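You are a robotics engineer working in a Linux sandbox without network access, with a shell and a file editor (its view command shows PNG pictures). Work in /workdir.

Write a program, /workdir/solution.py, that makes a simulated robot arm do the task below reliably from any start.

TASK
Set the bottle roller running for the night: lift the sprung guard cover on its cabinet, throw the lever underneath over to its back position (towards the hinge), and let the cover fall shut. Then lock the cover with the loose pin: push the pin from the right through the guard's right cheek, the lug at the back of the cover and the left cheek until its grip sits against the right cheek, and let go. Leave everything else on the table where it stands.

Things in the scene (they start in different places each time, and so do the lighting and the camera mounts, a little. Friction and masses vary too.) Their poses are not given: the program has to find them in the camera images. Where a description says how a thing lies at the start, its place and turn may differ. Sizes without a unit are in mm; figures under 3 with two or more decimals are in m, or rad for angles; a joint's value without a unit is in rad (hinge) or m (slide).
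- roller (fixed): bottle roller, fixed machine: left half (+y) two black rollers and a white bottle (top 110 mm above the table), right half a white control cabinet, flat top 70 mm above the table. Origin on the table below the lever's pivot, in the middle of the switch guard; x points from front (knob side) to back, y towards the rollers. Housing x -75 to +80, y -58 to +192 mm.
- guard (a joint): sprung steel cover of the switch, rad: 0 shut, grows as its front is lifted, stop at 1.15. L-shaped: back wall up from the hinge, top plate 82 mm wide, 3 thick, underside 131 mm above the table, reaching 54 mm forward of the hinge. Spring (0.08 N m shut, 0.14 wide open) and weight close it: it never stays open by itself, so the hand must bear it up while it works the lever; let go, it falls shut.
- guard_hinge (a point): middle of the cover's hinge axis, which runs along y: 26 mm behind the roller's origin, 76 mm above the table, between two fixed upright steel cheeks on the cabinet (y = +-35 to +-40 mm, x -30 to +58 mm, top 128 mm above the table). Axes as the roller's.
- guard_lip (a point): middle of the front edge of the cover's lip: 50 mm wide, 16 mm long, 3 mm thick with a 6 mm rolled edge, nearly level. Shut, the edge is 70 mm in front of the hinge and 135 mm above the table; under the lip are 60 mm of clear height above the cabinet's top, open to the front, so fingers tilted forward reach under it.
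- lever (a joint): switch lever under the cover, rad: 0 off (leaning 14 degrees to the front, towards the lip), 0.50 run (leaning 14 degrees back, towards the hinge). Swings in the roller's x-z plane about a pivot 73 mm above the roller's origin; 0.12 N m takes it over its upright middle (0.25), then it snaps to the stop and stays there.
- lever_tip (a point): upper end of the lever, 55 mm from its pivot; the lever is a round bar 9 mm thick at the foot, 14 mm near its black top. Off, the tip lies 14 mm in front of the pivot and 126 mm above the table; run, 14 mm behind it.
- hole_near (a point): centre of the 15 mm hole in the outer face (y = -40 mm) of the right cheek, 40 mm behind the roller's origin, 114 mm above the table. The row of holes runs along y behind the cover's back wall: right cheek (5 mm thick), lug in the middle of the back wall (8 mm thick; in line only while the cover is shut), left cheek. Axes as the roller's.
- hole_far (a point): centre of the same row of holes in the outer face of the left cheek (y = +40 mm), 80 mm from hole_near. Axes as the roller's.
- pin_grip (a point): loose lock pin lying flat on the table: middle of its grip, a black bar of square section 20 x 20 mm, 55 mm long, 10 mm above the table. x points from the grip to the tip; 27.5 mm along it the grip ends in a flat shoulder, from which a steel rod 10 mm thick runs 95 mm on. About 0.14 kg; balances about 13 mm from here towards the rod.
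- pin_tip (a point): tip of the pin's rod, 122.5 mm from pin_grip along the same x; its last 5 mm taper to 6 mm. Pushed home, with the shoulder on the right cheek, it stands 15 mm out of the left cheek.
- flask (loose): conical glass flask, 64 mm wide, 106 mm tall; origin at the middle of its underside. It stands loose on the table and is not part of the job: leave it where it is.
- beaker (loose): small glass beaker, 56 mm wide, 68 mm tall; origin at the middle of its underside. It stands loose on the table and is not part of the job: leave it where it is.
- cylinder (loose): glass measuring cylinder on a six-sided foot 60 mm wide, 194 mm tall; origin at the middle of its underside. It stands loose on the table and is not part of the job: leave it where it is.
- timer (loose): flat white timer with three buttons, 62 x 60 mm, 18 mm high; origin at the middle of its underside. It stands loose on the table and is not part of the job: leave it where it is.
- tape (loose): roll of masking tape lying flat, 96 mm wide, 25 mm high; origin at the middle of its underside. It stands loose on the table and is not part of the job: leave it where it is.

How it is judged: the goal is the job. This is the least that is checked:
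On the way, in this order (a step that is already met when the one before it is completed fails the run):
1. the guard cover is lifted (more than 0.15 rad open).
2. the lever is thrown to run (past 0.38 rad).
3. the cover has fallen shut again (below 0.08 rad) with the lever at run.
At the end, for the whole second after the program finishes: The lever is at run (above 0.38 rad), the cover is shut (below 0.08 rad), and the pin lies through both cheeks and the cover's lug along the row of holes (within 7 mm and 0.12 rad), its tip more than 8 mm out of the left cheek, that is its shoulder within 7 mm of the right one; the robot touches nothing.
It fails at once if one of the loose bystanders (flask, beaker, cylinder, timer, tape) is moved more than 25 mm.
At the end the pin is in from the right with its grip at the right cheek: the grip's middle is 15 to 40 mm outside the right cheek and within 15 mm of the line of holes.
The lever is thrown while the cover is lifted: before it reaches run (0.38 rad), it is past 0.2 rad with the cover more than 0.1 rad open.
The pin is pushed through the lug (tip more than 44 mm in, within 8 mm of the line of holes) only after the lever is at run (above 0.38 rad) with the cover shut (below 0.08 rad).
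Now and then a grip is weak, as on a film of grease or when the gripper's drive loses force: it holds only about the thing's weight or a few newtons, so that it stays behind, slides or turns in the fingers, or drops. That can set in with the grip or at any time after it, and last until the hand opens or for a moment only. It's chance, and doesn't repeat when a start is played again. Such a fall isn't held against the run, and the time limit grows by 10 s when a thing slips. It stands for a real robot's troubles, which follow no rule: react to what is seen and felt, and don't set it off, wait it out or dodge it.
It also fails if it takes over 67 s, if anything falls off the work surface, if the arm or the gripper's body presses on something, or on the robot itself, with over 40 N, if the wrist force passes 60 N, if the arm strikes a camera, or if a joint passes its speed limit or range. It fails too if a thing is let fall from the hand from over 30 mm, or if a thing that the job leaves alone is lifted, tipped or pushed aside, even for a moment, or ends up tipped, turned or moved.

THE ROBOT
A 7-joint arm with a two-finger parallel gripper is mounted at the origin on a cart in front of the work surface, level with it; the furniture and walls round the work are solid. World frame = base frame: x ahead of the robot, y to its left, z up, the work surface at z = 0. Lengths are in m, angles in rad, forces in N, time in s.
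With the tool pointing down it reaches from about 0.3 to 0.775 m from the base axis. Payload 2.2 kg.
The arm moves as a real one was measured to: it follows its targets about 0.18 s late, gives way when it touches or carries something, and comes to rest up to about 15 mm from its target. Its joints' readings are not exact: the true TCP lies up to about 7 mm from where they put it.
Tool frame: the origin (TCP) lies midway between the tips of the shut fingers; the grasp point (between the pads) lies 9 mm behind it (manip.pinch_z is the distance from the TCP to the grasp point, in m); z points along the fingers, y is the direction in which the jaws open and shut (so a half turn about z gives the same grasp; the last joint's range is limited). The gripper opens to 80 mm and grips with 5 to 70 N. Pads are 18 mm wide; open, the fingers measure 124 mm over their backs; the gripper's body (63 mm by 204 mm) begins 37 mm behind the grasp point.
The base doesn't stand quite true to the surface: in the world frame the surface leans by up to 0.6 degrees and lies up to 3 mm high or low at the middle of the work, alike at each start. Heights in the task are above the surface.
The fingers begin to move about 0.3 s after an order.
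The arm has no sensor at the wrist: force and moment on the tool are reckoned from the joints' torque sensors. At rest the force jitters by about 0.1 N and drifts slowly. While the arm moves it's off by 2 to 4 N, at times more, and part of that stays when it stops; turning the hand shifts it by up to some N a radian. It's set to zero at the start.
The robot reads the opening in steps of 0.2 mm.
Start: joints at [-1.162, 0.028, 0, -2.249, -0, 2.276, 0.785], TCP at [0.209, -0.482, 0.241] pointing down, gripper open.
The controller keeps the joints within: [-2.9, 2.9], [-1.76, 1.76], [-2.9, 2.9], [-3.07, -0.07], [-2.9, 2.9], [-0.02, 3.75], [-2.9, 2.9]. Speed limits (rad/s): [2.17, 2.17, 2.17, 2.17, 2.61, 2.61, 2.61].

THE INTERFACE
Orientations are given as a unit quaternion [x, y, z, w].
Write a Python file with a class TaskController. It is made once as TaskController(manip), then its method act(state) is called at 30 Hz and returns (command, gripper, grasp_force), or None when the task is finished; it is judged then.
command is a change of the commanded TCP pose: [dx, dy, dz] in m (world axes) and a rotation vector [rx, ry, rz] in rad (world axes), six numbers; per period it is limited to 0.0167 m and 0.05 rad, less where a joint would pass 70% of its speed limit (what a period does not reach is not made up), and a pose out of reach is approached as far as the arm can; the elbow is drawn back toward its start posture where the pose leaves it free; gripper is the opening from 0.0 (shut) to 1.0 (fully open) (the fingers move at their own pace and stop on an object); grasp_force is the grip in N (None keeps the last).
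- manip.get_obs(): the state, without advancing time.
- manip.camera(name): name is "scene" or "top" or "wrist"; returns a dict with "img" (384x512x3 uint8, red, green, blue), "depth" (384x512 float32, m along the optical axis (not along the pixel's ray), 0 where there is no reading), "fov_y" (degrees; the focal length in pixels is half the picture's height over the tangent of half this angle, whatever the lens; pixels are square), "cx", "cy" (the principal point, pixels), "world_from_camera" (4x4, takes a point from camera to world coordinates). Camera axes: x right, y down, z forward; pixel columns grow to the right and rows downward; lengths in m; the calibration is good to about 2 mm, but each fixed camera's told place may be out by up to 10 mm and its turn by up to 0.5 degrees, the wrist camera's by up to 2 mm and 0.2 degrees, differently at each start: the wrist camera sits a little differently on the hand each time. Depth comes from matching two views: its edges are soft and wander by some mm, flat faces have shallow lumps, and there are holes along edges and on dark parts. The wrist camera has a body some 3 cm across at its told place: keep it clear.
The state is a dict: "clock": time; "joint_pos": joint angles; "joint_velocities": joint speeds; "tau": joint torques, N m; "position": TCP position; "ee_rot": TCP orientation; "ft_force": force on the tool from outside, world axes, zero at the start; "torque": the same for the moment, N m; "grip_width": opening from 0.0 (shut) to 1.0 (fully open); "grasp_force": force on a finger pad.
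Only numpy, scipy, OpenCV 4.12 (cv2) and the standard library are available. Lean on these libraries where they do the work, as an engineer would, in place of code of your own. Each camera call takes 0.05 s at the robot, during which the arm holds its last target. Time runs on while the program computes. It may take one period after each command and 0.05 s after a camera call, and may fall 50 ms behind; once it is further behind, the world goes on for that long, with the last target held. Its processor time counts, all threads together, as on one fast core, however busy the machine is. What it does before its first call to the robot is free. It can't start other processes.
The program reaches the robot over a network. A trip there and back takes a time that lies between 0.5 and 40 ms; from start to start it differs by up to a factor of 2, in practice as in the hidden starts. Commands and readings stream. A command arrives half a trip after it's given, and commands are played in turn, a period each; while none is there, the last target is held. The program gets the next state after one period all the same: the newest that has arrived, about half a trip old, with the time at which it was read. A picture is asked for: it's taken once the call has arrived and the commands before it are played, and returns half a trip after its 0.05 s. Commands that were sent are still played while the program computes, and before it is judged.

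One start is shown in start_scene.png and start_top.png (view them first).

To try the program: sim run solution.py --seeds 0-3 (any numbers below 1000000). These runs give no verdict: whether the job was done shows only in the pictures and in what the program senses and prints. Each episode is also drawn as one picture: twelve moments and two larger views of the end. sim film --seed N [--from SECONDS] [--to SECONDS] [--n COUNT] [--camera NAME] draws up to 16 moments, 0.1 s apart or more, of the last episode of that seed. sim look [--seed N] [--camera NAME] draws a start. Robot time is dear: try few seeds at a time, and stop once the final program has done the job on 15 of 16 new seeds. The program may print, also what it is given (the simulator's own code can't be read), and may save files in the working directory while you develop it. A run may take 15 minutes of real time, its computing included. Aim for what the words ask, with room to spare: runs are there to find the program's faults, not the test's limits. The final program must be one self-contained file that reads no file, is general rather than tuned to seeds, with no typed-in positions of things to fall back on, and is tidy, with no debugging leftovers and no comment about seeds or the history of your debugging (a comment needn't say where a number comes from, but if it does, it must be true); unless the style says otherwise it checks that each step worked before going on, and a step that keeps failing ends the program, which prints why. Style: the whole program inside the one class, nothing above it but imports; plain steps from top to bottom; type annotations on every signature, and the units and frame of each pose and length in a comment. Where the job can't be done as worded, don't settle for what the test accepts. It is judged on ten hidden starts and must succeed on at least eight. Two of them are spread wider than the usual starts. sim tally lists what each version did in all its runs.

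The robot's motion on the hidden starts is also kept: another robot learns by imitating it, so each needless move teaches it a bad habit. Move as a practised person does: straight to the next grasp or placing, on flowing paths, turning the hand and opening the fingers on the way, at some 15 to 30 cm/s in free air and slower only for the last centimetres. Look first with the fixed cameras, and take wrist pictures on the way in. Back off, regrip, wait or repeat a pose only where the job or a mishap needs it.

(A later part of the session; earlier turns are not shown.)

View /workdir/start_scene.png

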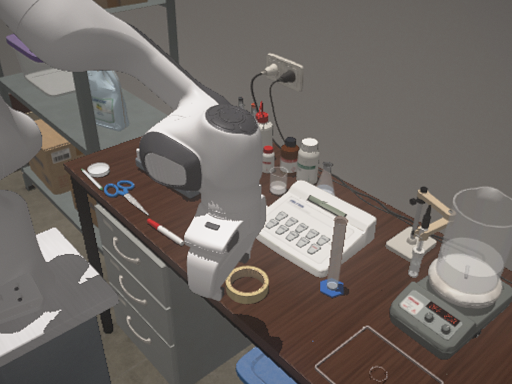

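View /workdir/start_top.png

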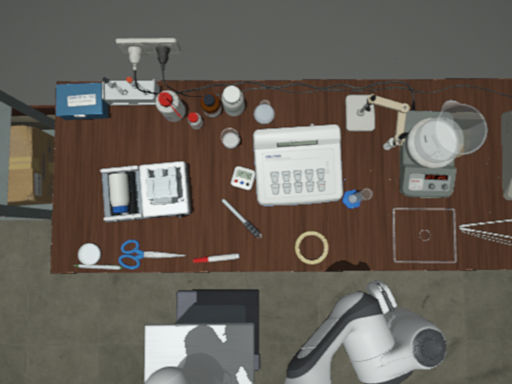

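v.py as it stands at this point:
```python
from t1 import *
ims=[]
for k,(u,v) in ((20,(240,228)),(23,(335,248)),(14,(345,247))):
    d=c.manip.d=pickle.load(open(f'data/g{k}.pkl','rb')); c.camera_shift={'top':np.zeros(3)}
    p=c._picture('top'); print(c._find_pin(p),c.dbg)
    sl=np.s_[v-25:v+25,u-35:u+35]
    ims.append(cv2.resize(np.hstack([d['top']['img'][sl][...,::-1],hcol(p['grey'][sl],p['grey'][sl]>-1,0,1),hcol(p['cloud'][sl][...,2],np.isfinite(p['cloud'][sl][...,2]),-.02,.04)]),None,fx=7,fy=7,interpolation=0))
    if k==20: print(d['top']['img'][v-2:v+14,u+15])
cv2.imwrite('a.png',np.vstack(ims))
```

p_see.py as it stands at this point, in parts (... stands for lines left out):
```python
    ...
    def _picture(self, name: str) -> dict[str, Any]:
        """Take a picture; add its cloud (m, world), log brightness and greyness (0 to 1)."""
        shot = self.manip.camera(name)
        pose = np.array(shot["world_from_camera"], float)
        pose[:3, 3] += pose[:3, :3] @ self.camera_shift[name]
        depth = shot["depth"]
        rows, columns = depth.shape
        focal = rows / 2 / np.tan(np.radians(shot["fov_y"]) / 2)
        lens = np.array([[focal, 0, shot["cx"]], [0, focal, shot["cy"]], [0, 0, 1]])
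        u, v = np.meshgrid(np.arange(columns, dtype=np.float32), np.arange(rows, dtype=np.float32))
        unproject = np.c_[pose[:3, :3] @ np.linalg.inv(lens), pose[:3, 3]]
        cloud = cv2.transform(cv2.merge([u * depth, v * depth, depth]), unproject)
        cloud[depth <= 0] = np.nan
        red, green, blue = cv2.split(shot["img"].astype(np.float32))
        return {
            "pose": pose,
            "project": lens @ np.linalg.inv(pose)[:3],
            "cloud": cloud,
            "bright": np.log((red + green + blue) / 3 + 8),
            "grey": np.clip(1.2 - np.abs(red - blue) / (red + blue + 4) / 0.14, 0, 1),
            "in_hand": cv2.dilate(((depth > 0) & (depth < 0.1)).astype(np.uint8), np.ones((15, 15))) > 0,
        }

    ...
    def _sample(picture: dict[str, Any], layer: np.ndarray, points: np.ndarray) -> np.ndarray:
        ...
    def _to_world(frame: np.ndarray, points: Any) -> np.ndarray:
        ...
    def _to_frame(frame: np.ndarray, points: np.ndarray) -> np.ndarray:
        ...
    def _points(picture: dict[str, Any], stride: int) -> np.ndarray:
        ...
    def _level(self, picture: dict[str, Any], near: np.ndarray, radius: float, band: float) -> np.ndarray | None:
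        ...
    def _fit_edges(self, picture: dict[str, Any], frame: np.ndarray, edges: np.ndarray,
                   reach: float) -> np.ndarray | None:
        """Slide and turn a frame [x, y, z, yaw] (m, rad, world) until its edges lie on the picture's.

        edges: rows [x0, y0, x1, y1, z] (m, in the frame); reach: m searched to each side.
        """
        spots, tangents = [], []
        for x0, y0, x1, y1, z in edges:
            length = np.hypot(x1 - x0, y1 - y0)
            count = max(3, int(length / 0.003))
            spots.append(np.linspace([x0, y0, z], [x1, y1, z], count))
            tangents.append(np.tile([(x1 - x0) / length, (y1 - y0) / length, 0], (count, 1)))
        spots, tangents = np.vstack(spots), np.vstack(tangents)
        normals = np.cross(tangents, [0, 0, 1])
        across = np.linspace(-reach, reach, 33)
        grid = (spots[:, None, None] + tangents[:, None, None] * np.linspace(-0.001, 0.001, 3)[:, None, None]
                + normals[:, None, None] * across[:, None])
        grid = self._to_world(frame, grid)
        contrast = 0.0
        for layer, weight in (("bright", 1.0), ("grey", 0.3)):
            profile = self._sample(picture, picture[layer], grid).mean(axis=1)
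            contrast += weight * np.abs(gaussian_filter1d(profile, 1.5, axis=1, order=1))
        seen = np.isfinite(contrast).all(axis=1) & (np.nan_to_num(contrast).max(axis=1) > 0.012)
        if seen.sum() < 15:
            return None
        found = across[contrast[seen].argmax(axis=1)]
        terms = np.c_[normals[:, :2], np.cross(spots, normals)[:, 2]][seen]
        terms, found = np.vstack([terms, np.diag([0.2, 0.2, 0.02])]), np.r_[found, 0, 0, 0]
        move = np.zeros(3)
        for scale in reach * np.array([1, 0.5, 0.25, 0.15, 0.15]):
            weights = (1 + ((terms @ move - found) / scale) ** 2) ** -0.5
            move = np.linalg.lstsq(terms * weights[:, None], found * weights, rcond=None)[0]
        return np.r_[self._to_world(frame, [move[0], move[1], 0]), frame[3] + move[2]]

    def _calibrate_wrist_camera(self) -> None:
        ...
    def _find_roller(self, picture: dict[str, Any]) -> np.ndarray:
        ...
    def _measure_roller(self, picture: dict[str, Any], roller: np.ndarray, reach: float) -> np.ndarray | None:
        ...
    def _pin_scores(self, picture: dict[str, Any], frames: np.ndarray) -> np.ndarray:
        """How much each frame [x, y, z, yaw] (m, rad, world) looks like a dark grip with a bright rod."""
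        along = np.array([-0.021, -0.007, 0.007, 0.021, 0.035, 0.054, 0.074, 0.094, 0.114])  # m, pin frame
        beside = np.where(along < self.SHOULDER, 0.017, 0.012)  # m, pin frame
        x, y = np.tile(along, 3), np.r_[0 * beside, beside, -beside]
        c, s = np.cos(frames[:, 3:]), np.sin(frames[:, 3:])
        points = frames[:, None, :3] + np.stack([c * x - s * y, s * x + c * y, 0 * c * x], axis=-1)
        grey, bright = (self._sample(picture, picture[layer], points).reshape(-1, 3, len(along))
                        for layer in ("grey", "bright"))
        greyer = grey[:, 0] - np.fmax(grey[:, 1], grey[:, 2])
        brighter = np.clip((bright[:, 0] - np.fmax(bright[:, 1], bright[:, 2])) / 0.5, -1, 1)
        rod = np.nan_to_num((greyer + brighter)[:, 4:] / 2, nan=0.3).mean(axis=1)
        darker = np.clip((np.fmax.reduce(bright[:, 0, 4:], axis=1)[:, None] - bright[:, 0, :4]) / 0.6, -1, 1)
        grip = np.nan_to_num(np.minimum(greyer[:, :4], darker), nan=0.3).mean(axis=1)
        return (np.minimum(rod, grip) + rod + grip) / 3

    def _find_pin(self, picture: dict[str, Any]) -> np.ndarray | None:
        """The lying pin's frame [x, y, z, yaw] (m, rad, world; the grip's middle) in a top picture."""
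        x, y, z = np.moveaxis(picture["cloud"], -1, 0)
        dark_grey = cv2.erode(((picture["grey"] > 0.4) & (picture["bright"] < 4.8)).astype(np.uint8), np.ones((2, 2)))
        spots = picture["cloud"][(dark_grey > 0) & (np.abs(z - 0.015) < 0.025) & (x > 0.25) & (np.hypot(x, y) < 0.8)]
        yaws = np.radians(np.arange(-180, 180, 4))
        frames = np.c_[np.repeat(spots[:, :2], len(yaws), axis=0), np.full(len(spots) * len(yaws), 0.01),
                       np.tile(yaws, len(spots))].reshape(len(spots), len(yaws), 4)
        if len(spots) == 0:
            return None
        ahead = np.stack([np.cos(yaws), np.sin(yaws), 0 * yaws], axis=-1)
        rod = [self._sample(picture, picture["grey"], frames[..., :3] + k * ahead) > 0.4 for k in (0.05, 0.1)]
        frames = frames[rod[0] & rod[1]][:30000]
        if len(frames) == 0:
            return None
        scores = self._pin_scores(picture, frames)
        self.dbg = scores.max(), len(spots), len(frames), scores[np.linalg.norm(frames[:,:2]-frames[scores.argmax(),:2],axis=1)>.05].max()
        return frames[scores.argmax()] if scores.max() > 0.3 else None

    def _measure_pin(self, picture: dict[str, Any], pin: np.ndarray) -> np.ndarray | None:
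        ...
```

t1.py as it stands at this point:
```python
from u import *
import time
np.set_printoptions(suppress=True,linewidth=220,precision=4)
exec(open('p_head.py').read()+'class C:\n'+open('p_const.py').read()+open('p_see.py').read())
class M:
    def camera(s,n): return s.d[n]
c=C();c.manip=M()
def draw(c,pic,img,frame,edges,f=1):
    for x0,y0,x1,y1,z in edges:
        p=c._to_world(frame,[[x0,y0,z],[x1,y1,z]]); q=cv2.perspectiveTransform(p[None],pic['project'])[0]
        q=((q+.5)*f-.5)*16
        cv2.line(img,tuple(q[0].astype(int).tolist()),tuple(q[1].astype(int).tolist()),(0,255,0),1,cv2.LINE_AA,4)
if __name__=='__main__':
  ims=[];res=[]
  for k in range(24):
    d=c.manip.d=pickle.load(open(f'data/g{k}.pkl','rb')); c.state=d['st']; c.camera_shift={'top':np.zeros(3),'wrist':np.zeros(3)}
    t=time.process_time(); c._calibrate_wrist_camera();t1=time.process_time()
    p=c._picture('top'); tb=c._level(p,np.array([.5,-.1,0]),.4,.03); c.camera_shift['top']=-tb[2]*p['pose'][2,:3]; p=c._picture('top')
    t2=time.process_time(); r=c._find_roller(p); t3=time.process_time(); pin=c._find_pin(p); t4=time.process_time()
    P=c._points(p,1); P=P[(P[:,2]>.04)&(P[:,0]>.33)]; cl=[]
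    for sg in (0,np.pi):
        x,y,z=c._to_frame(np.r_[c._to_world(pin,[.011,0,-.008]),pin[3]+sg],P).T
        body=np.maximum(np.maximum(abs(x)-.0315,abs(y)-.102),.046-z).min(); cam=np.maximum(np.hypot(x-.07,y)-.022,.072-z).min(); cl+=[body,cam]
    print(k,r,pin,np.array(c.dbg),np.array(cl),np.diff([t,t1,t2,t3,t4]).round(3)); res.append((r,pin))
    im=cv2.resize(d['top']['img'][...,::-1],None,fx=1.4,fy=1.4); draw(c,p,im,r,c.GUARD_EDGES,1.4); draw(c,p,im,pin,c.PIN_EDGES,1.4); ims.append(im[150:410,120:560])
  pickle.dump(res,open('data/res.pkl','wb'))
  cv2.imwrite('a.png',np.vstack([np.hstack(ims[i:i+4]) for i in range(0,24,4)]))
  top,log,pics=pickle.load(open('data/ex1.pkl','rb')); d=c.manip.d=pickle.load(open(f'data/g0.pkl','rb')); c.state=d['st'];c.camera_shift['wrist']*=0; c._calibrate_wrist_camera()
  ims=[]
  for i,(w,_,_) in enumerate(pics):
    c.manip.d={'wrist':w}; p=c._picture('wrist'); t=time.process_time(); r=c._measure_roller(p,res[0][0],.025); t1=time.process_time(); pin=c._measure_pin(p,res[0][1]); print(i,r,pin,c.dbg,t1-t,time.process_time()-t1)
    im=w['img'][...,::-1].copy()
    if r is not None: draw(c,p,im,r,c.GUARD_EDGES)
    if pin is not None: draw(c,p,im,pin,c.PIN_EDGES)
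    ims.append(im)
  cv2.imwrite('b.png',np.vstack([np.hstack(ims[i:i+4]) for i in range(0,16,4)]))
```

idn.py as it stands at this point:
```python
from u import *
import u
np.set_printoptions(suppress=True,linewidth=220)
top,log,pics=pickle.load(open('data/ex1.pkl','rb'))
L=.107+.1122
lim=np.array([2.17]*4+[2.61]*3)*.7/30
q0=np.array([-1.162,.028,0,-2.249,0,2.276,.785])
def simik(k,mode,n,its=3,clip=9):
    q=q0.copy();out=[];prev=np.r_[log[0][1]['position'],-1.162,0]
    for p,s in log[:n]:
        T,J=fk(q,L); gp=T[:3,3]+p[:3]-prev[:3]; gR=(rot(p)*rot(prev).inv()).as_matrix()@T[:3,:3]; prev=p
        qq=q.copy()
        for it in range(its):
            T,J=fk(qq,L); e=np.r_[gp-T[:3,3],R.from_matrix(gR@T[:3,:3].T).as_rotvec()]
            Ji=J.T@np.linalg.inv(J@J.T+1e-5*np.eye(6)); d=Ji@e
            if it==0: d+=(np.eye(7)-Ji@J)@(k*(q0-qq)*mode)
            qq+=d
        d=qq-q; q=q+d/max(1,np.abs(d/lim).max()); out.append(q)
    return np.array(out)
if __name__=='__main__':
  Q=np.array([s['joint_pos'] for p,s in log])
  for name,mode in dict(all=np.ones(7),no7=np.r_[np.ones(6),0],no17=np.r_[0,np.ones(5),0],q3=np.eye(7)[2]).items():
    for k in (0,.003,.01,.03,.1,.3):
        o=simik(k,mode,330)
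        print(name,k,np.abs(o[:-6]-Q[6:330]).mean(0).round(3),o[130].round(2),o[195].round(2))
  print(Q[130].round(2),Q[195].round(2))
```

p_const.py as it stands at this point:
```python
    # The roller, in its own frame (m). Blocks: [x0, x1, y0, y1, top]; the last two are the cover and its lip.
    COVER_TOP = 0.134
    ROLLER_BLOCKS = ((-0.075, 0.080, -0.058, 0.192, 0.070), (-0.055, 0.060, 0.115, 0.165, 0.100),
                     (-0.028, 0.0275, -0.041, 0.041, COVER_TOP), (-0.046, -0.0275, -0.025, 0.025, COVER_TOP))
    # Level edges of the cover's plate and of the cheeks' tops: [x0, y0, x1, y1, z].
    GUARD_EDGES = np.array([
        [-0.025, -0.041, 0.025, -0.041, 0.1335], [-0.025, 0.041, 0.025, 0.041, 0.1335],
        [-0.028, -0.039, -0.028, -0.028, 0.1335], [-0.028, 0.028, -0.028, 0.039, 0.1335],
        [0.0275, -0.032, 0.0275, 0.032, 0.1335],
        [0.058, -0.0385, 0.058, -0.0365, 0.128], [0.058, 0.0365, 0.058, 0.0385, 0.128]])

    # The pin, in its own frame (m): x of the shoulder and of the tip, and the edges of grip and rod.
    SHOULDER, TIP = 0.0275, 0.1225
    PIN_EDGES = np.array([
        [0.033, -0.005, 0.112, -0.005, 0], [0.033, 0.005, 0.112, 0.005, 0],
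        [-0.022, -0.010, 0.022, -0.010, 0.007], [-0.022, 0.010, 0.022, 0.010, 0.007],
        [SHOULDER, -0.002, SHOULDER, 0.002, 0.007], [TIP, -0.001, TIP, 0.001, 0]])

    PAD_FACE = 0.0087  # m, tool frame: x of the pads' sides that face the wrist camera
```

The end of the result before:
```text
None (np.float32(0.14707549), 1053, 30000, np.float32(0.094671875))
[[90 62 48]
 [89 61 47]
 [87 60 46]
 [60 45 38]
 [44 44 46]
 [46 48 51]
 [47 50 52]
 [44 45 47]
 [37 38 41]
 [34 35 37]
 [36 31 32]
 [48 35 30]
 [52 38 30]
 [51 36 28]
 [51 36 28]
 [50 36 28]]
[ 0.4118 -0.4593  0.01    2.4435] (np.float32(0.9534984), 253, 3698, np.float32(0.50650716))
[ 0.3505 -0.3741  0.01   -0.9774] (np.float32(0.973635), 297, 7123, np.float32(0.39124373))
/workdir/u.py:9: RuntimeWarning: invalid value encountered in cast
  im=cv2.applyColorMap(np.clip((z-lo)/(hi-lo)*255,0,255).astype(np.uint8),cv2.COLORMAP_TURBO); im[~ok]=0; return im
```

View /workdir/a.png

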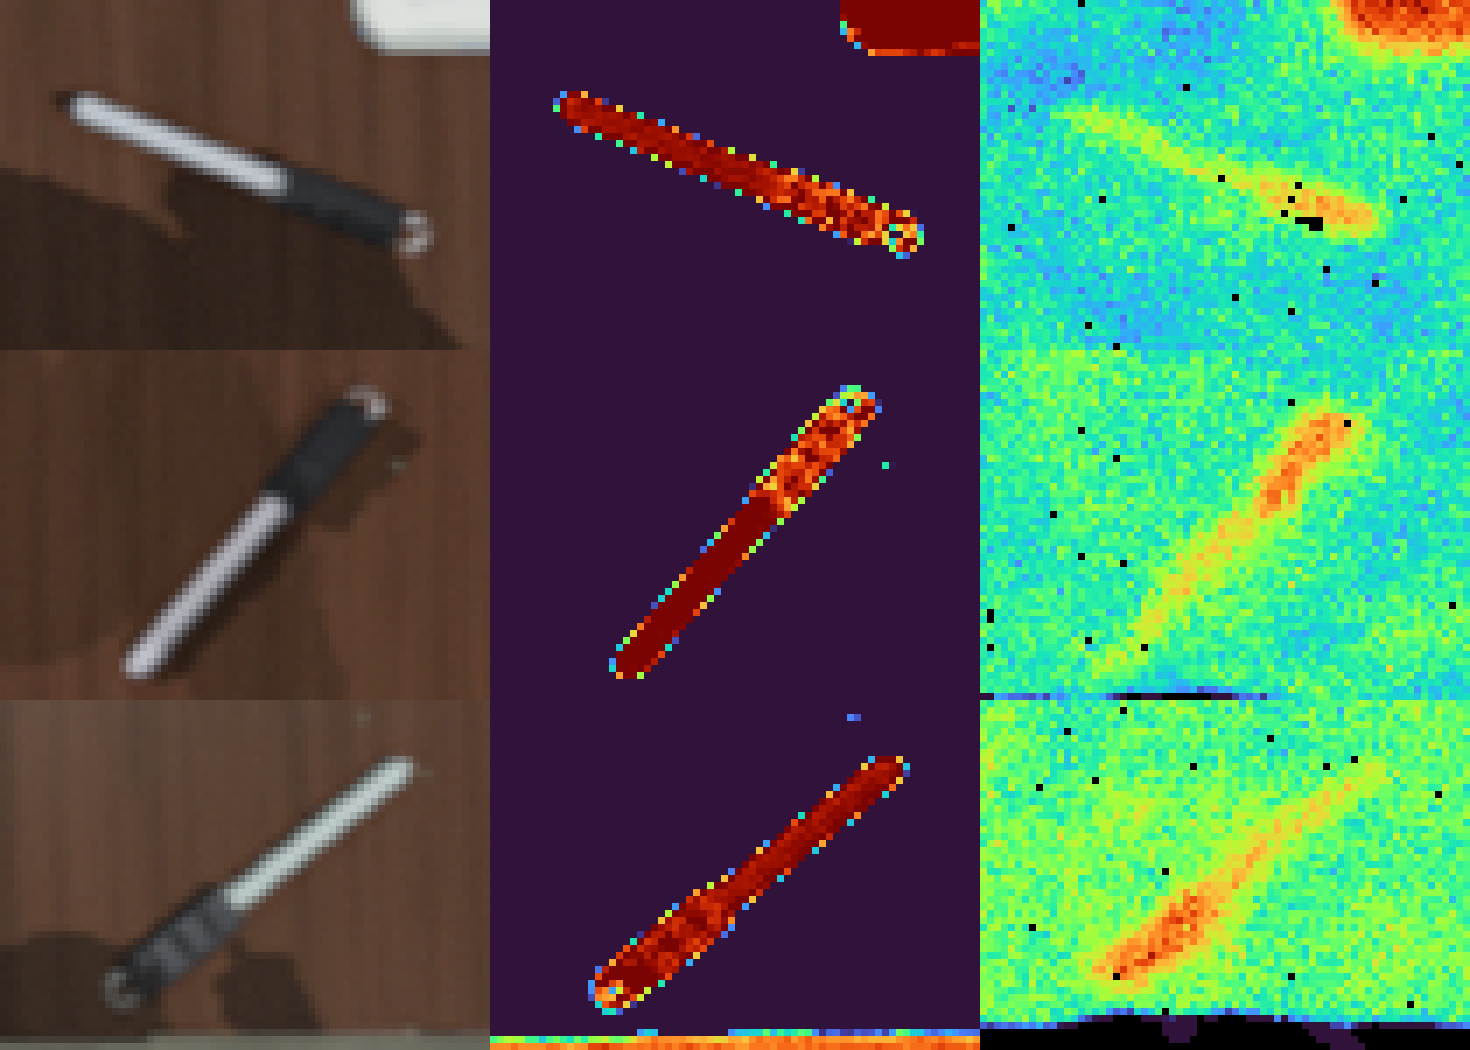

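```bash
cd /workdir; python3 - <<'E'
s=open('p_see.py').read()
s=s.replace('''"grey": np.clip(1.2 - np.abs(red - blue) / (red + blue + 4) / 0.14, 0, 1),''','''"tint": np.minimum(np.abs(red - blue) / (red + blue + 4), 0.2),''')
s=s.replace("log brightness and greyness (0 to 1)","log brightness and tint (0 is grey)")
s=s.replace('("grey", 0.3)','("tint", 1.5)')
s=s.replace('''        grey, bright = (self''','''        tint, bright = (self''').replace('in ("grey", "bright")','in ("tint", "bright")')
s=s.replace('''        greyer = grey[:, 0] - np.fmax(grey[:, 1], grey[:, 2])
''','''        ground = np.fmin(tint[:, 1], tint[:, 2])
        greyer = np.clip(1.6 * (ground - tint[:, 0]) / (ground + tint[:, 0] + 0.03), -1, 1)
''')
a=s.index('        x, y, z = np.moveaxis(picture["cloud"], -1, 0)\n        dark_grey'); b=s.index('        self.dbg = scores.max(), len')
s=s[:a]+'''        x, y, z = np.moveaxis(picture["cloud"], -1, 0)
        grey = cv2.erode((picture["tint"] < 0.09).astype(np.uint8), np.ones((2, 2))) > 0
        dark = picture["bright"] < cv2.dilate(picture["bright"], np.ones((21, 21))) - 0.4
        spots = picture["cloud"][grey & dark & (np.abs(z - 0.015) < 0.025) & (x > 0.25) & (np.hypot(x, y) < 0.8)]
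        if len(spots) == 0:
            return None
        spots[:, 2] = 0.01
        yaws = np.radians(np.arange(-180, 180, 4))
        ahead = np.stack([np.cos(yaws), np.sin(yaws), 0 * yaws], axis=-1)
        grip, *rod = (self._sample(picture, picture["bright"], spots[:, None] + k * ahead) for k in (0, 0.05, 0.1))
        spot, yaw = np.nonzero(np.minimum(*rod) > grip + 0.3)
        if len(spot) == 0:
            return None
        frames = np.c_[spots[spot], yaws[yaw]]
        scores = np.concatenate([self._pin_scores(picture, part)
                                 for part in np.array_split(frames, len(frames) // 30000 + 1)])
'''+s[b:]
s=s.replace("scores.max() > 0.3 else","scores.max() > 0.6 else")
open('p_see.py','w').write(s)
E
OMP_NUM_THREADS=1 python3 t1.py
```

View /workdir/b.png

```text
0 [ 0.5935  0.0693  0.     -0.2094] [ 0.4626 -0.3706  0.01   -3.0718] [    1.       776.     11500.         0.5637] [0.0253 0.1376 0.0253 0.03  ] [0.026 0.015 0.076 0.245]
1 [ 0.5686  0.0727  0.     -0.1571] [ 0.3924 -0.2537  0.01   -1.2566] [    1.       810.     11927.         0.5409] [0.0376 0.1014 0.0376 0.1485] [0.019 0.011 0.07  0.041]
2 [0.5705 0.1533 0.     0.2094] [ 0.4402 -0.3809  0.01   -1.2566] [    1.      742.    10722.        0.499] [0.0069 0.0453 0.0069 0.0958] [0.02  0.012 0.083 0.043]
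3 [ 0.5517  0.1043  0.     -0.1047] [ 0.3416 -0.3787  0.01    1.1868] [   0.9698  822.     9433.        0.5233] [0.0503 0.1456 0.0503 0.1375] [0.021 0.014 0.07  0.036]
4 [ 0.5966  0.0967  0.     -0.1571] [ 0.4117 -0.3022  0.01    1.5359] [    0.9593   665.     10375.         0.4791] [0.0056 0.0782 0.0056 0.075 ] [0.019 0.012 0.071 0.036]
5 [ 0.5477  0.0923  0.     -0.1047] [ 0.443  -0.3124  0.01   -1.6755] [   1.     601.    6964.       0.449] [0.0071 0.1002 0.0071 0.0779] [0.019 0.01  0.069 0.024]
6 [ 0.5789  0.0721  0.     -0.0524] [ 0.4003 -0.1793  0.01    1.4661] [   1.     722.    9764.       0.543] [0.04   0.1321 0.04   0.1116] [0.017 0.011 0.07  0.035]
7 [0.586 0.116 0.    0.   ] [ 0.3606 -0.305   0.01    0.9774] [    0.9929   778.     11567.         0.5629] [0.0639 0.1131 0.0639 0.1604] [0.019 0.014 0.078 0.043]
8 [0.5763 0.1003 0.     0.1047] [ 0.4464 -0.1575  0.01    1.6755] [    0.954   1046.     17011.         0.5485] [0.0137 0.1111 0.0137 0.0415] [0.017 0.014 0.074 0.092]
9 [0.6114 0.0767 0.     0.1571] [ 0.4873 -0.0137  0.01   -1.9548] [    0.9792   711.     10778.         0.5055] [0.0259 0.1138 0.0259 0.0093] [0.016 0.01  0.07  0.036]
10 [ 0.6006  0.0687  0.     -0.1571] [ 0.4217 -0.3126  0.01   -2.3736] [    0.9862   777.     11405.         0.4738] [0.054  0.1433 0.054  0.0607] [0.015 0.01  0.073 0.036]
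11 [ 0.5606  0.0487  0.     -0.1571] [ 0.4698 -0.1306  0.01   -2.5831] [   1.     538.    6970.       0.605] [0.0088 0.1243 0.0088 0.0736] [0.014 0.01  0.07  0.025]
12 [ 0.5646  0.1527  0.     -0.1571] [ 0.4473 -0.3847  0.01    1.6755] [   0.9605  661.     8142.        0.5666] [0.0043 0.0853 0.0043 0.0321] [0.015 0.011 0.07  0.03 ]
13 [0.5945 0.0893 0.     0.2094] [ 0.4688 -0.0408  0.01   -1.6755] [   1.      920.     9949.        0.5037] [0.0365 0.0807 0.0365 0.0309] [0.016 0.011 0.072 0.035]
14 [ 0.6037  0.1403  0.     -0.1047] [ 0.3476 -0.3768  0.01   -0.9076] [    1.       974.     14342.         0.5421] [0.0768 0.1168 0.0768 0.2254] [0.016 0.01  0.071 0.044]
15 [ 0.5886  0.1327  0.     -0.1571] [ 0.5614 -0.0406  0.01   -3.1416] [   1.      630.     6801.        0.5478] [0.0118 0.114  0.0118 0.0441] [0.015 0.01  0.068 0.026]
16 [ 0.5877  0.1043  0.     -0.1047] [ 0.4312 -0.1604  0.01    0.8378] [   0.9096  695.     9513.        0.5414] [0.0116 0.1029 0.0116 0.1152] [0.016 0.011 0.067 0.03 ]
17 [ 0.5766  0.1247  0.     -0.1571] [ 0.5514 -0.1073  0.01   -3.0718] [    0.966    753.     10410.         0.5382] [0.0038 0.0934 0.0038 0.0271] [0.015 0.01  0.07  0.031]
18 [ 0.5869  0.0641  0.     -0.0524] [ 0.4461 -0.1699  0.01   -2.1642] [    1.       723.     11043.         0.5869] [0.001  0.1051 0.001  0.0686] [0.015 0.01  0.068 0.032]
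19 [ 0.5766  0.1527  0.     -0.1571] [ 0.4665 -0.1305  0.01   -1.885 ] [   1.     737.    7287.       0.496] [0.0026 0.0784 0.0026 0.0942] [0.014 0.009 0.068 0.026]
20 [0.5611 0.0801 0.     0.0524] [ 0.4303 -0.1742  0.01    1.1868] [    0.9877  1307.     22674.         0.7478] [0.0077 0.0964 0.0077 0.0916] [0.015 0.01  0.07  0.136]
21 [0.5651 0.1281 0.     0.0524] [ 0.3734 -0.2132  0.01   -1.7453] [   0.9845  781.     8884.        0.532 ] [0.0791 0.1653 0.0791 0.1614] [0.017 0.01  0.068 0.028]
22 [0.5683 0.0603 0.     0.1047] [ 0.4322 -0.1511  0.01   -1.8151] [   1.      617.     6996.        0.5574] [0.0162 0.1019 0.0162 0.0886] [0.028 0.014 0.103 0.022]
23 [ 0.5926  0.1007  0.     -0.1571] [ 0.4118 -0.4593  0.01    2.4435] [    0.9848   930.     15298.         0.561 ] [0.0526 0.1364 0.0526 0.0111] [0.016 0.01  0.077 0.043]
0 None [ 0.4498 -0.3754  0.0179 -3.0428] 0.8104674 0.0012183370000000693 0.009362337999999859
1 None None 0.3 0.001100498999999644 0.005203159000000568
2 [ 0.5835  0.0723  0.0077 -0.1771] None 0.3 0.014481017999999679 0.0006339030000006574
3 [ 0.584   0.0731  0.0075 -0.1827] None 0.3 0.013944616999999937 0.0005872150000003629
4 [ 0.5868  0.0729  0.0068 -0.182 ] None 0.3 0.016194352999999495 0.0008597540000003789
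5 [ 0.5865  0.0732  0.0064 -0.1801] None 0.3 0.014549259999999897 0.0006368989999998576
6 [ 0.5822  0.0743  0.0055 -0.1758] None 0.3 0.013704026000000091 0.0007819460000000333
7 None None 0.35769764 0.0011610900000000868 0.00492038199999989
8 None [ 0.4574 -0.3791  0.0162 -3.0681] 0.800776 0.0011012309999998138 0.009756492000000172
9 None [ 0.4586 -0.3778  0.0161 -3.1627] 0.4894519 0.0011260180000007836 0.009477394999999333
10 None None 0.3 0.0011173289999995006 0.004989141000000252
11 [ 0.5849  0.0632  0.0005 -0.1887] None 0.3 0.013309983999999275 0.0006261700000003145
12 [ 0.5851  0.0626 -0.0002 -0.1931] None 0.3 0.013366125999999312 0.0007175550000004804
13 [ 0.5854  0.0631  0.0003 -0.1939] None 0.3 0.013256753000000288 0.0006042580000000797
14 None None 0.3 0.008655510000000533 0.0005654569999995473
15 None None 0.3 0.008737262999999551 0.0005376039999998028
```

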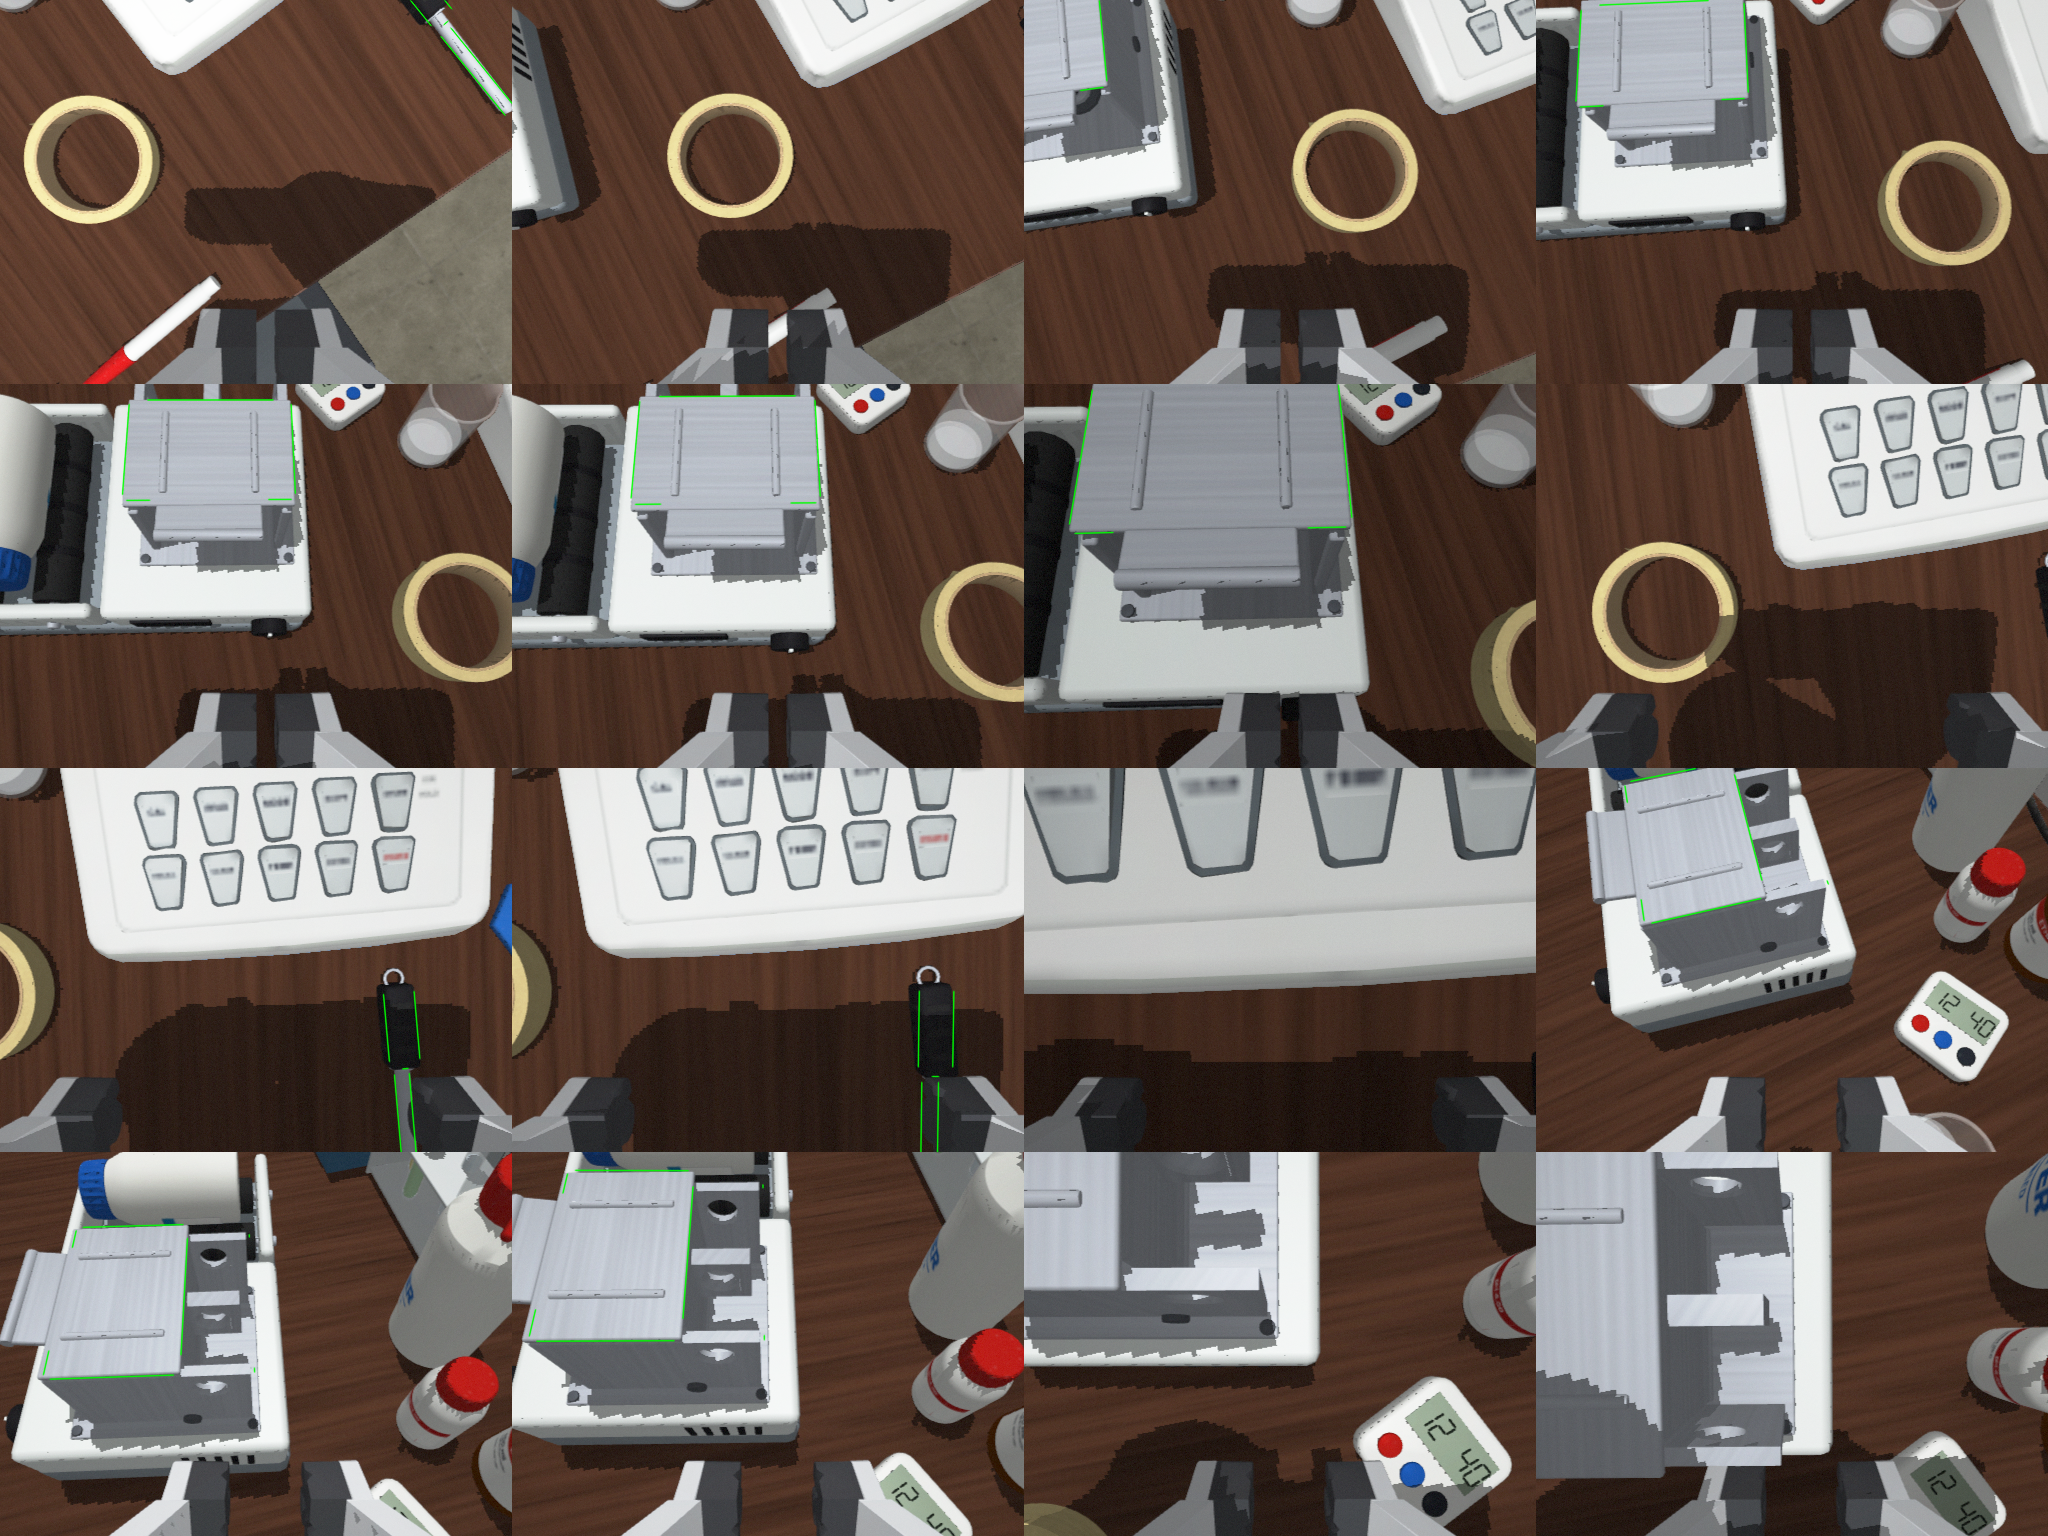

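```bash
cd /workdir; sed -i 's/\[0.0275, -0.032, 0.0275, 0.032, 0.1335\]/[0.030, -0.032, 0.030, 0.032, 0.1335]/; s/(-0.028, 0.0275, -0.041/(-0.028, 0.030, -0.041/' p_const.py; cat > v.py <<'E'
from t1 import *
from scipy.optimize import least_squares
res=pickle.load(open('data/res.pkl','rb'))
top,log,pics=pickle.load(open('data/ex1.pkl','rb')); d=c.manip.d=pickle.load(open(f'data/g0.pkl','rb')); c.state=d['st'];c.camera_shift={'wrist':np.zeros(3)}; c._calibrate_wrist_camera()
obs=[];ims=[]
for i,(w,s,_) in enumerate(pics):
    c.manip.d={'wrist':w}; p=c._picture('wrist'); r=c._measure_roller(p,res[0][0],.025)
    P=c._points(p,4); P=P[abs(P[:,2])<.014]; m=np.median(P,0); pl=c._level(p,m,.3,.012) if len(P) else None
    print(i,m,pl,r,s['joint_pos'].round(2)); obs.append((s['joint_pos'],m,pl,r))
    if i in(5,13):
        g=np.stack([*np.mgrid[-.055:.07:.000125,-.055:.055:.000125],np.full((1000,880),.134 if i==5 else .128)],-1)
        im=np.dstack([c._sample(p,w['img'][...,k].astype(np.float32),c._to_world(r,g)) for k in(2,1,0)]).astype(np.uint8).copy()
        for x in (-47,-44,-28,30,40,58): im[(x+55)*8,::4]=(0,0,255)
        for y in (-41,-35,-25,0,25,35,41): im[::4,(y+55)*8]=(0,0,255)
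        ims.append(im[::-1,::-1])
cv2.imwrite('a.png',np.hstack(ims))
def f(v):
    out=[]
    for q,m,pl,r in obs:
        D=fk(q+v[:7],.2192)[0]@np.linalg.inv(fk(q,.2192)[0])
        if pl is not None:
            for dx,dy in((-.05,0),(.05,0),(0,.05),(0,-.05)):
                p=D@[m[0]+dx,m[1]+dy,pl[2]+pl[0]*dx+pl[1]*dy,1]; out.append(p[2]-v[7]-v[8]*(p[0]-.55)-v[9]*p[1])
        if r is not None:
            p=D@[r[0],r[1],r[2]+.134,1]; out+=list(p[:3]-v[10:13])
    return np.r_[out,v[:7]*.03,v[8:10]*.03]*1e3
s=least_squares(f,np.zeros(13));print(s.x,s.fun.round(1))
E
python3 v.py 2>&1 | grep -v Warn
```

View /workdir/a.png

```text
  im=np.dstack([c._sample(p,w['img'][...,k].astype(np.float32),c._to_world(r,g)) for k in(2,1,0)]).astype(np.uint8).copy()
0 [ 0.419  -0.1685  0.0054] [ 0.0165 -0.0104  0.005 ] None [-0.69 -0.4   0.31 -2.88  0.14  2.8   0.88]
1 [ 0.4531 -0.1033  0.0057] [ 0.0188 -0.0064  0.0056] None [-0.59 -0.4   0.47 -2.92  0.15  2.95  0.99]
2 [ 0.4666 -0.0587  0.0056] [ 0.0199 -0.0022  0.0056] [ 0.5835  0.0723  0.0077 -0.1771] [-0.62 -0.36  0.72 -2.92  0.14  3.09  1.11]
3 [ 0.4862 -0.0312  0.0055] [0.0193 0.0008 0.0053] [ 0.584   0.0731  0.0075 -0.1833] [-0.81 -0.32  1.02 -2.87  0.07  3.19  1.22]
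4 [ 0.5009 -0.0171  0.0053] [0.0181 0.003  0.0049] [ 0.5844  0.0733  0.0068 -0.1804] [-1.03 -0.31  1.27 -2.82 -0.07  3.24  1.36]
5 [ 0.5078 -0.0184  0.0051] [0.0171 0.0048 0.0045] [ 0.584   0.0737  0.0064 -0.1762] [-1.29 -0.31  1.52 -2.8  -0.11  3.33  1.4 ]
6 [ 0.5482 -0.0334  0.0044] [0.0133 0.0083 0.004 ] [ 0.5822  0.0743  0.0055 -0.1758] [-1.9  -0.52  2.09 -2.71 -0.19  3.59  1.58]
7 [ 0.4743 -0.1511  0.0052] [ 0.0158 -0.0117  0.0048] None [-0.66 -0.03  0.31 -2.61  0.26  2.89  0.31]
8 [ 0.4598 -0.2713  0.0047] [ 0.0118 -0.0148  0.0047] None [-0.75  0.14  0.21 -2.43  0.38  2.84 -0.1 ]
9 [ 0.4596 -0.266   0.0045] [ 0.0113 -0.0142  0.0045] None [-0.74  0.2   0.2  -2.43  0.43  2.88 -0.14]
10 [ 0.4827 -0.2846  0.005 ] [ 0.0143 -0.0131  0.005 ] None [-0.82  0.55  0.31 -2.33  0.42  3.13 -0.23]
11 [ 0.6244 -0.0044  0.0018] [ 0.0076 -0.0201  0.0021] [ 0.5826  0.0636  0.0005 -0.184 ] [-0.79  0.33  0.56 -2.16  0.75  2.41 -1.19]
12 [0.716  0.0705 0.0006] [ 0.007  -0.0217  0.0006] [ 0.5827  0.063  -0.0002 -0.1936] [-0.73  0.55  0.53 -1.91  0.71  2.23 -1.3 ]
13 [0.7099 0.0184 0.0017] [ 0.0086 -0.0216  0.0024] [ 0.5831  0.0634  0.0003 -0.2005] [-0.66  0.55  0.48 -1.91  0.66  2.27 -1.29]
14 [ 0.6753 -0.0181  0.005 ] [ 0.0153 -0.0187  0.0055] None [-0.36  0.55  0.26 -1.92  0.34  2.45 -1.  ]
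15 [0.7145 0.0233 0.007 ] [ 0.0182 -0.016   0.0073] None [-0.21  0.51  0.18 -1.92  0.28  2.45 -0.85]
[-0.      0.0004  0.0025 -0.0023  0.0237 -0.0104 -0.0136  0.0031  0.0116 -0.0008  0.5816  0.0693  0.1375] [ 0.4  0.2  0.5  0.   0.2 -0.1  0.2 -0.2  0.1 -0.3  0.1 -0.3 -1.   0.8  0.  -0.1 -0.4 -0.1 -0.5 -0.4  0.3 -0.1 -0.1 -0.5 -0.1 -0.5  0.2 -0.1 -0.2 -0.1 -0.5 -0.1 -0.5  0.3 -0.1 -0.2  0.4  0.2  0.4  0.1 -0.1 -0.1  0.6
  0.2 -0.1  0.2 -0.1  0.2 -0.   0.2 -0.   0.2 -0.1  0.2 -0.1  0.2 -0.2  0.1 -0.1 -0.2 -0.4 -0.2 -0.3  0.1  0.1 -0.1 -0.  -0.1  0.  -0.2  0.4 -0.5 -0.1  0.  -0.1  0.  -0.1  0.5 -0.3  0.1  0.2 -0.1  0.1 -0.1  0.7  0.5
  0.8  0.4 -0.   0.   0.1 -0.1  0.7 -0.3 -0.4  0.3 -0. ]
```

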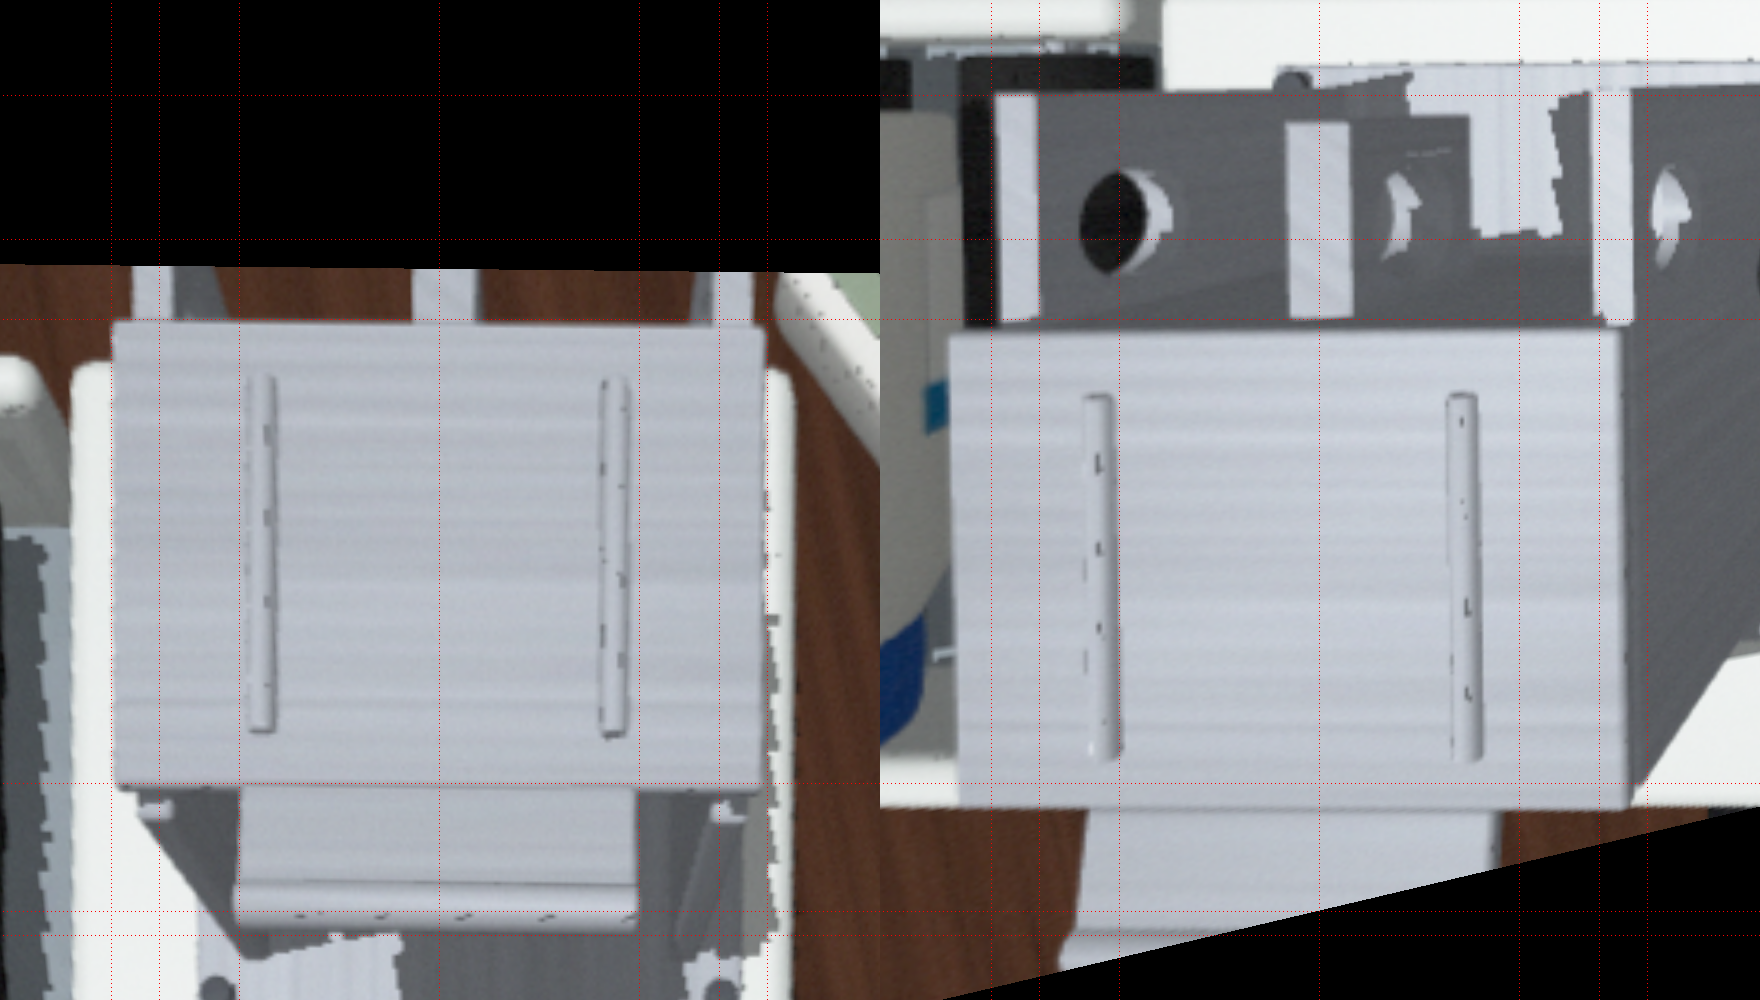

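```bash
cd /workdir; cat > v.py <<'E'
from t1 import *
for k in range(24):
    d=c.manip.d=pickle.load(open(f'data/g{k}.pkl','rb')); c.state=d['st'];c.camera_shift={'wrist':np.zeros(3),'top':np.zeros(3),'scene':np.zeros(3)}; c._calibrate_wrist_camera()
    p=c._picture('wrist'); P=c._points(p,2); P=P[(abs(P[:,2])<.014)&(P[:,0]>.33)]
    pl=c._level(p,np.array([.36,-.4,0]),.05,.014)
    print(k,pl,c._level(c._picture('top'),np.array([.5,-.1,0]),.4,.03),c._level(c._picture('scene'),np.array([.5,-.3,0]),.4,.03), d['st']['tau'][1:4])
E
python3 v.py
```

```text
0 [-0.0002 -0.0136  0.0014] [0.0067 0.0008 0.0104] [0.0028 0.0074 0.0085] [-28.9312  -0.1638  20.6628]
1 [-0.0031 -0.0188  0.0002] [0.0093 0.0051 0.011 ] [0.0107 0.0096 0.0014] [-28.9294  -0.1863  20.6625]
2 [-0.0015 -0.0155  0.0006] [0.0041 0.006  0.0055] [0.0087 0.0049 0.0032] [-28.909   -0.1532  20.6892]
3 [-0.002  -0.0164  0.0025] [ 0.0071 -0.007   0.01  ] [ 0.0106 -0.0036 -0.0053] [-28.9199  -0.1747  20.6423]
4 [-0.0005 -0.0189 -0.0002] [ 0.0022  0.0031 -0.0024] [ 0.0063 -0.0013 -0.0007] [-28.9473  -0.1828  20.6666]
5 [-0.0025 -0.0209  0.001 ] [ 0.0069 -0.0004 -0.0044] [0.0055 0.0019 0.0022] [-28.9527  -0.1625  20.6321]
6 [ 0.0037 -0.0192  0.0012] [ 0.0086 -0.0033  0.0015] [0.0155 0.0045 0.0082] [-28.9102  -0.1629  20.6668]
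7 [ 0.0017 -0.015  -0.    ] [ 0.0158  0.0011 -0.0002] [ 0.004   0.0034 -0.0024] [-28.9448  -0.1998  20.6873]
8 [-0.002  -0.018   0.0005] [0.0024 0.002  0.0023] [ 0.0033  0.0013 -0.0058] [-28.9214  -0.2143  20.6772]
9 [ 0.0017 -0.0199  0.0025] [ 0.0091 -0.0007  0.0035] [0.0105 0.0087 0.0078] [-28.9491  -0.1455  20.6679]
10 [ 0.0012 -0.0179 -0.0008] [0.0052 0.0077 0.0008] [0.0159 0.0034 0.0109] [-28.9036  -0.1711  20.6412]
11 [-0.0031 -0.0183  0.    ] [ 0.0055 -0.0004  0.0108] [ 0.0157 -0.0047 -0.0018] [-28.9498  -0.1789  20.6398]
12 [-0.003  -0.0154  0.0017] [ 0.0149  0.0055 -0.003 ] [ 0.0122 -0.0047  0.0009] [-28.9663  -0.1555  20.6352]
13 [-0.0011 -0.0217  0.0025] [0.0073 0.0005 0.0035] [0.0131 0.0065 0.0052] [-28.9332  -0.1567  20.6741]
14 [-0.0004 -0.026   0.0019] [0.0144 0.0007 0.0082] [0.016  0.0014 0.0056] [-28.9799  -0.1765  20.6637]
15 [-0.0016 -0.0144  0.0013] [ 0.0046  0.004  -0.0018] [ 0.0123  0.0081 -0.0005] [-28.9248  -0.1653  20.6638]
16 [-0.0027 -0.0184 -0.0001] [ 0.0055 -0.0063 -0.0037] [ 0.0109  0.0061 -0.0057] [-28.9044  -0.1564  20.6526]
17 [ 0.0011 -0.0196  0.0005] [ 0.0065  0.0047 -0.0107] [0.0123 0.0049 0.0018] [-28.9185  -0.1786  20.6693]
18 [-0.0026 -0.0196  0.0018] [0.0076 0.0027 0.0009] [0.0088 0.0026 0.0015] [-28.9351  -0.1715  20.6534]
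19 [ 0.001  -0.0218 -0.0007] [ 0.0111  0.0035 -0.0042] [ 0.0059 -0.0012 -0.0029] [-28.9414  -0.1899  20.6654]
20 [ 0.0002 -0.0141  0.0009] [ 0.0051 -0.0055  0.0001] [0.0132 0.0003 0.0073] [-28.9343  -0.2267  20.638 ]
21 [-0.0007 -0.0202  0.0003] [0.0141 0.0063 0.0125] [0.0155 0.0092 0.0193] [-28.9458  -0.1874  20.6587]
22 [-0.0022 -0.0202  0.0002] [0.0092 0.0018 0.0075] [ 0.0021  0.0036 -0.0066] [-28.9094  -0.137   20.6525]
23 [-0.0005 -0.0172  0.0027] [0.0079 0.0021 0.004 ] [0.0131 0.0038 0.0031] [-28.9211  -0.1795  20.6512]
```

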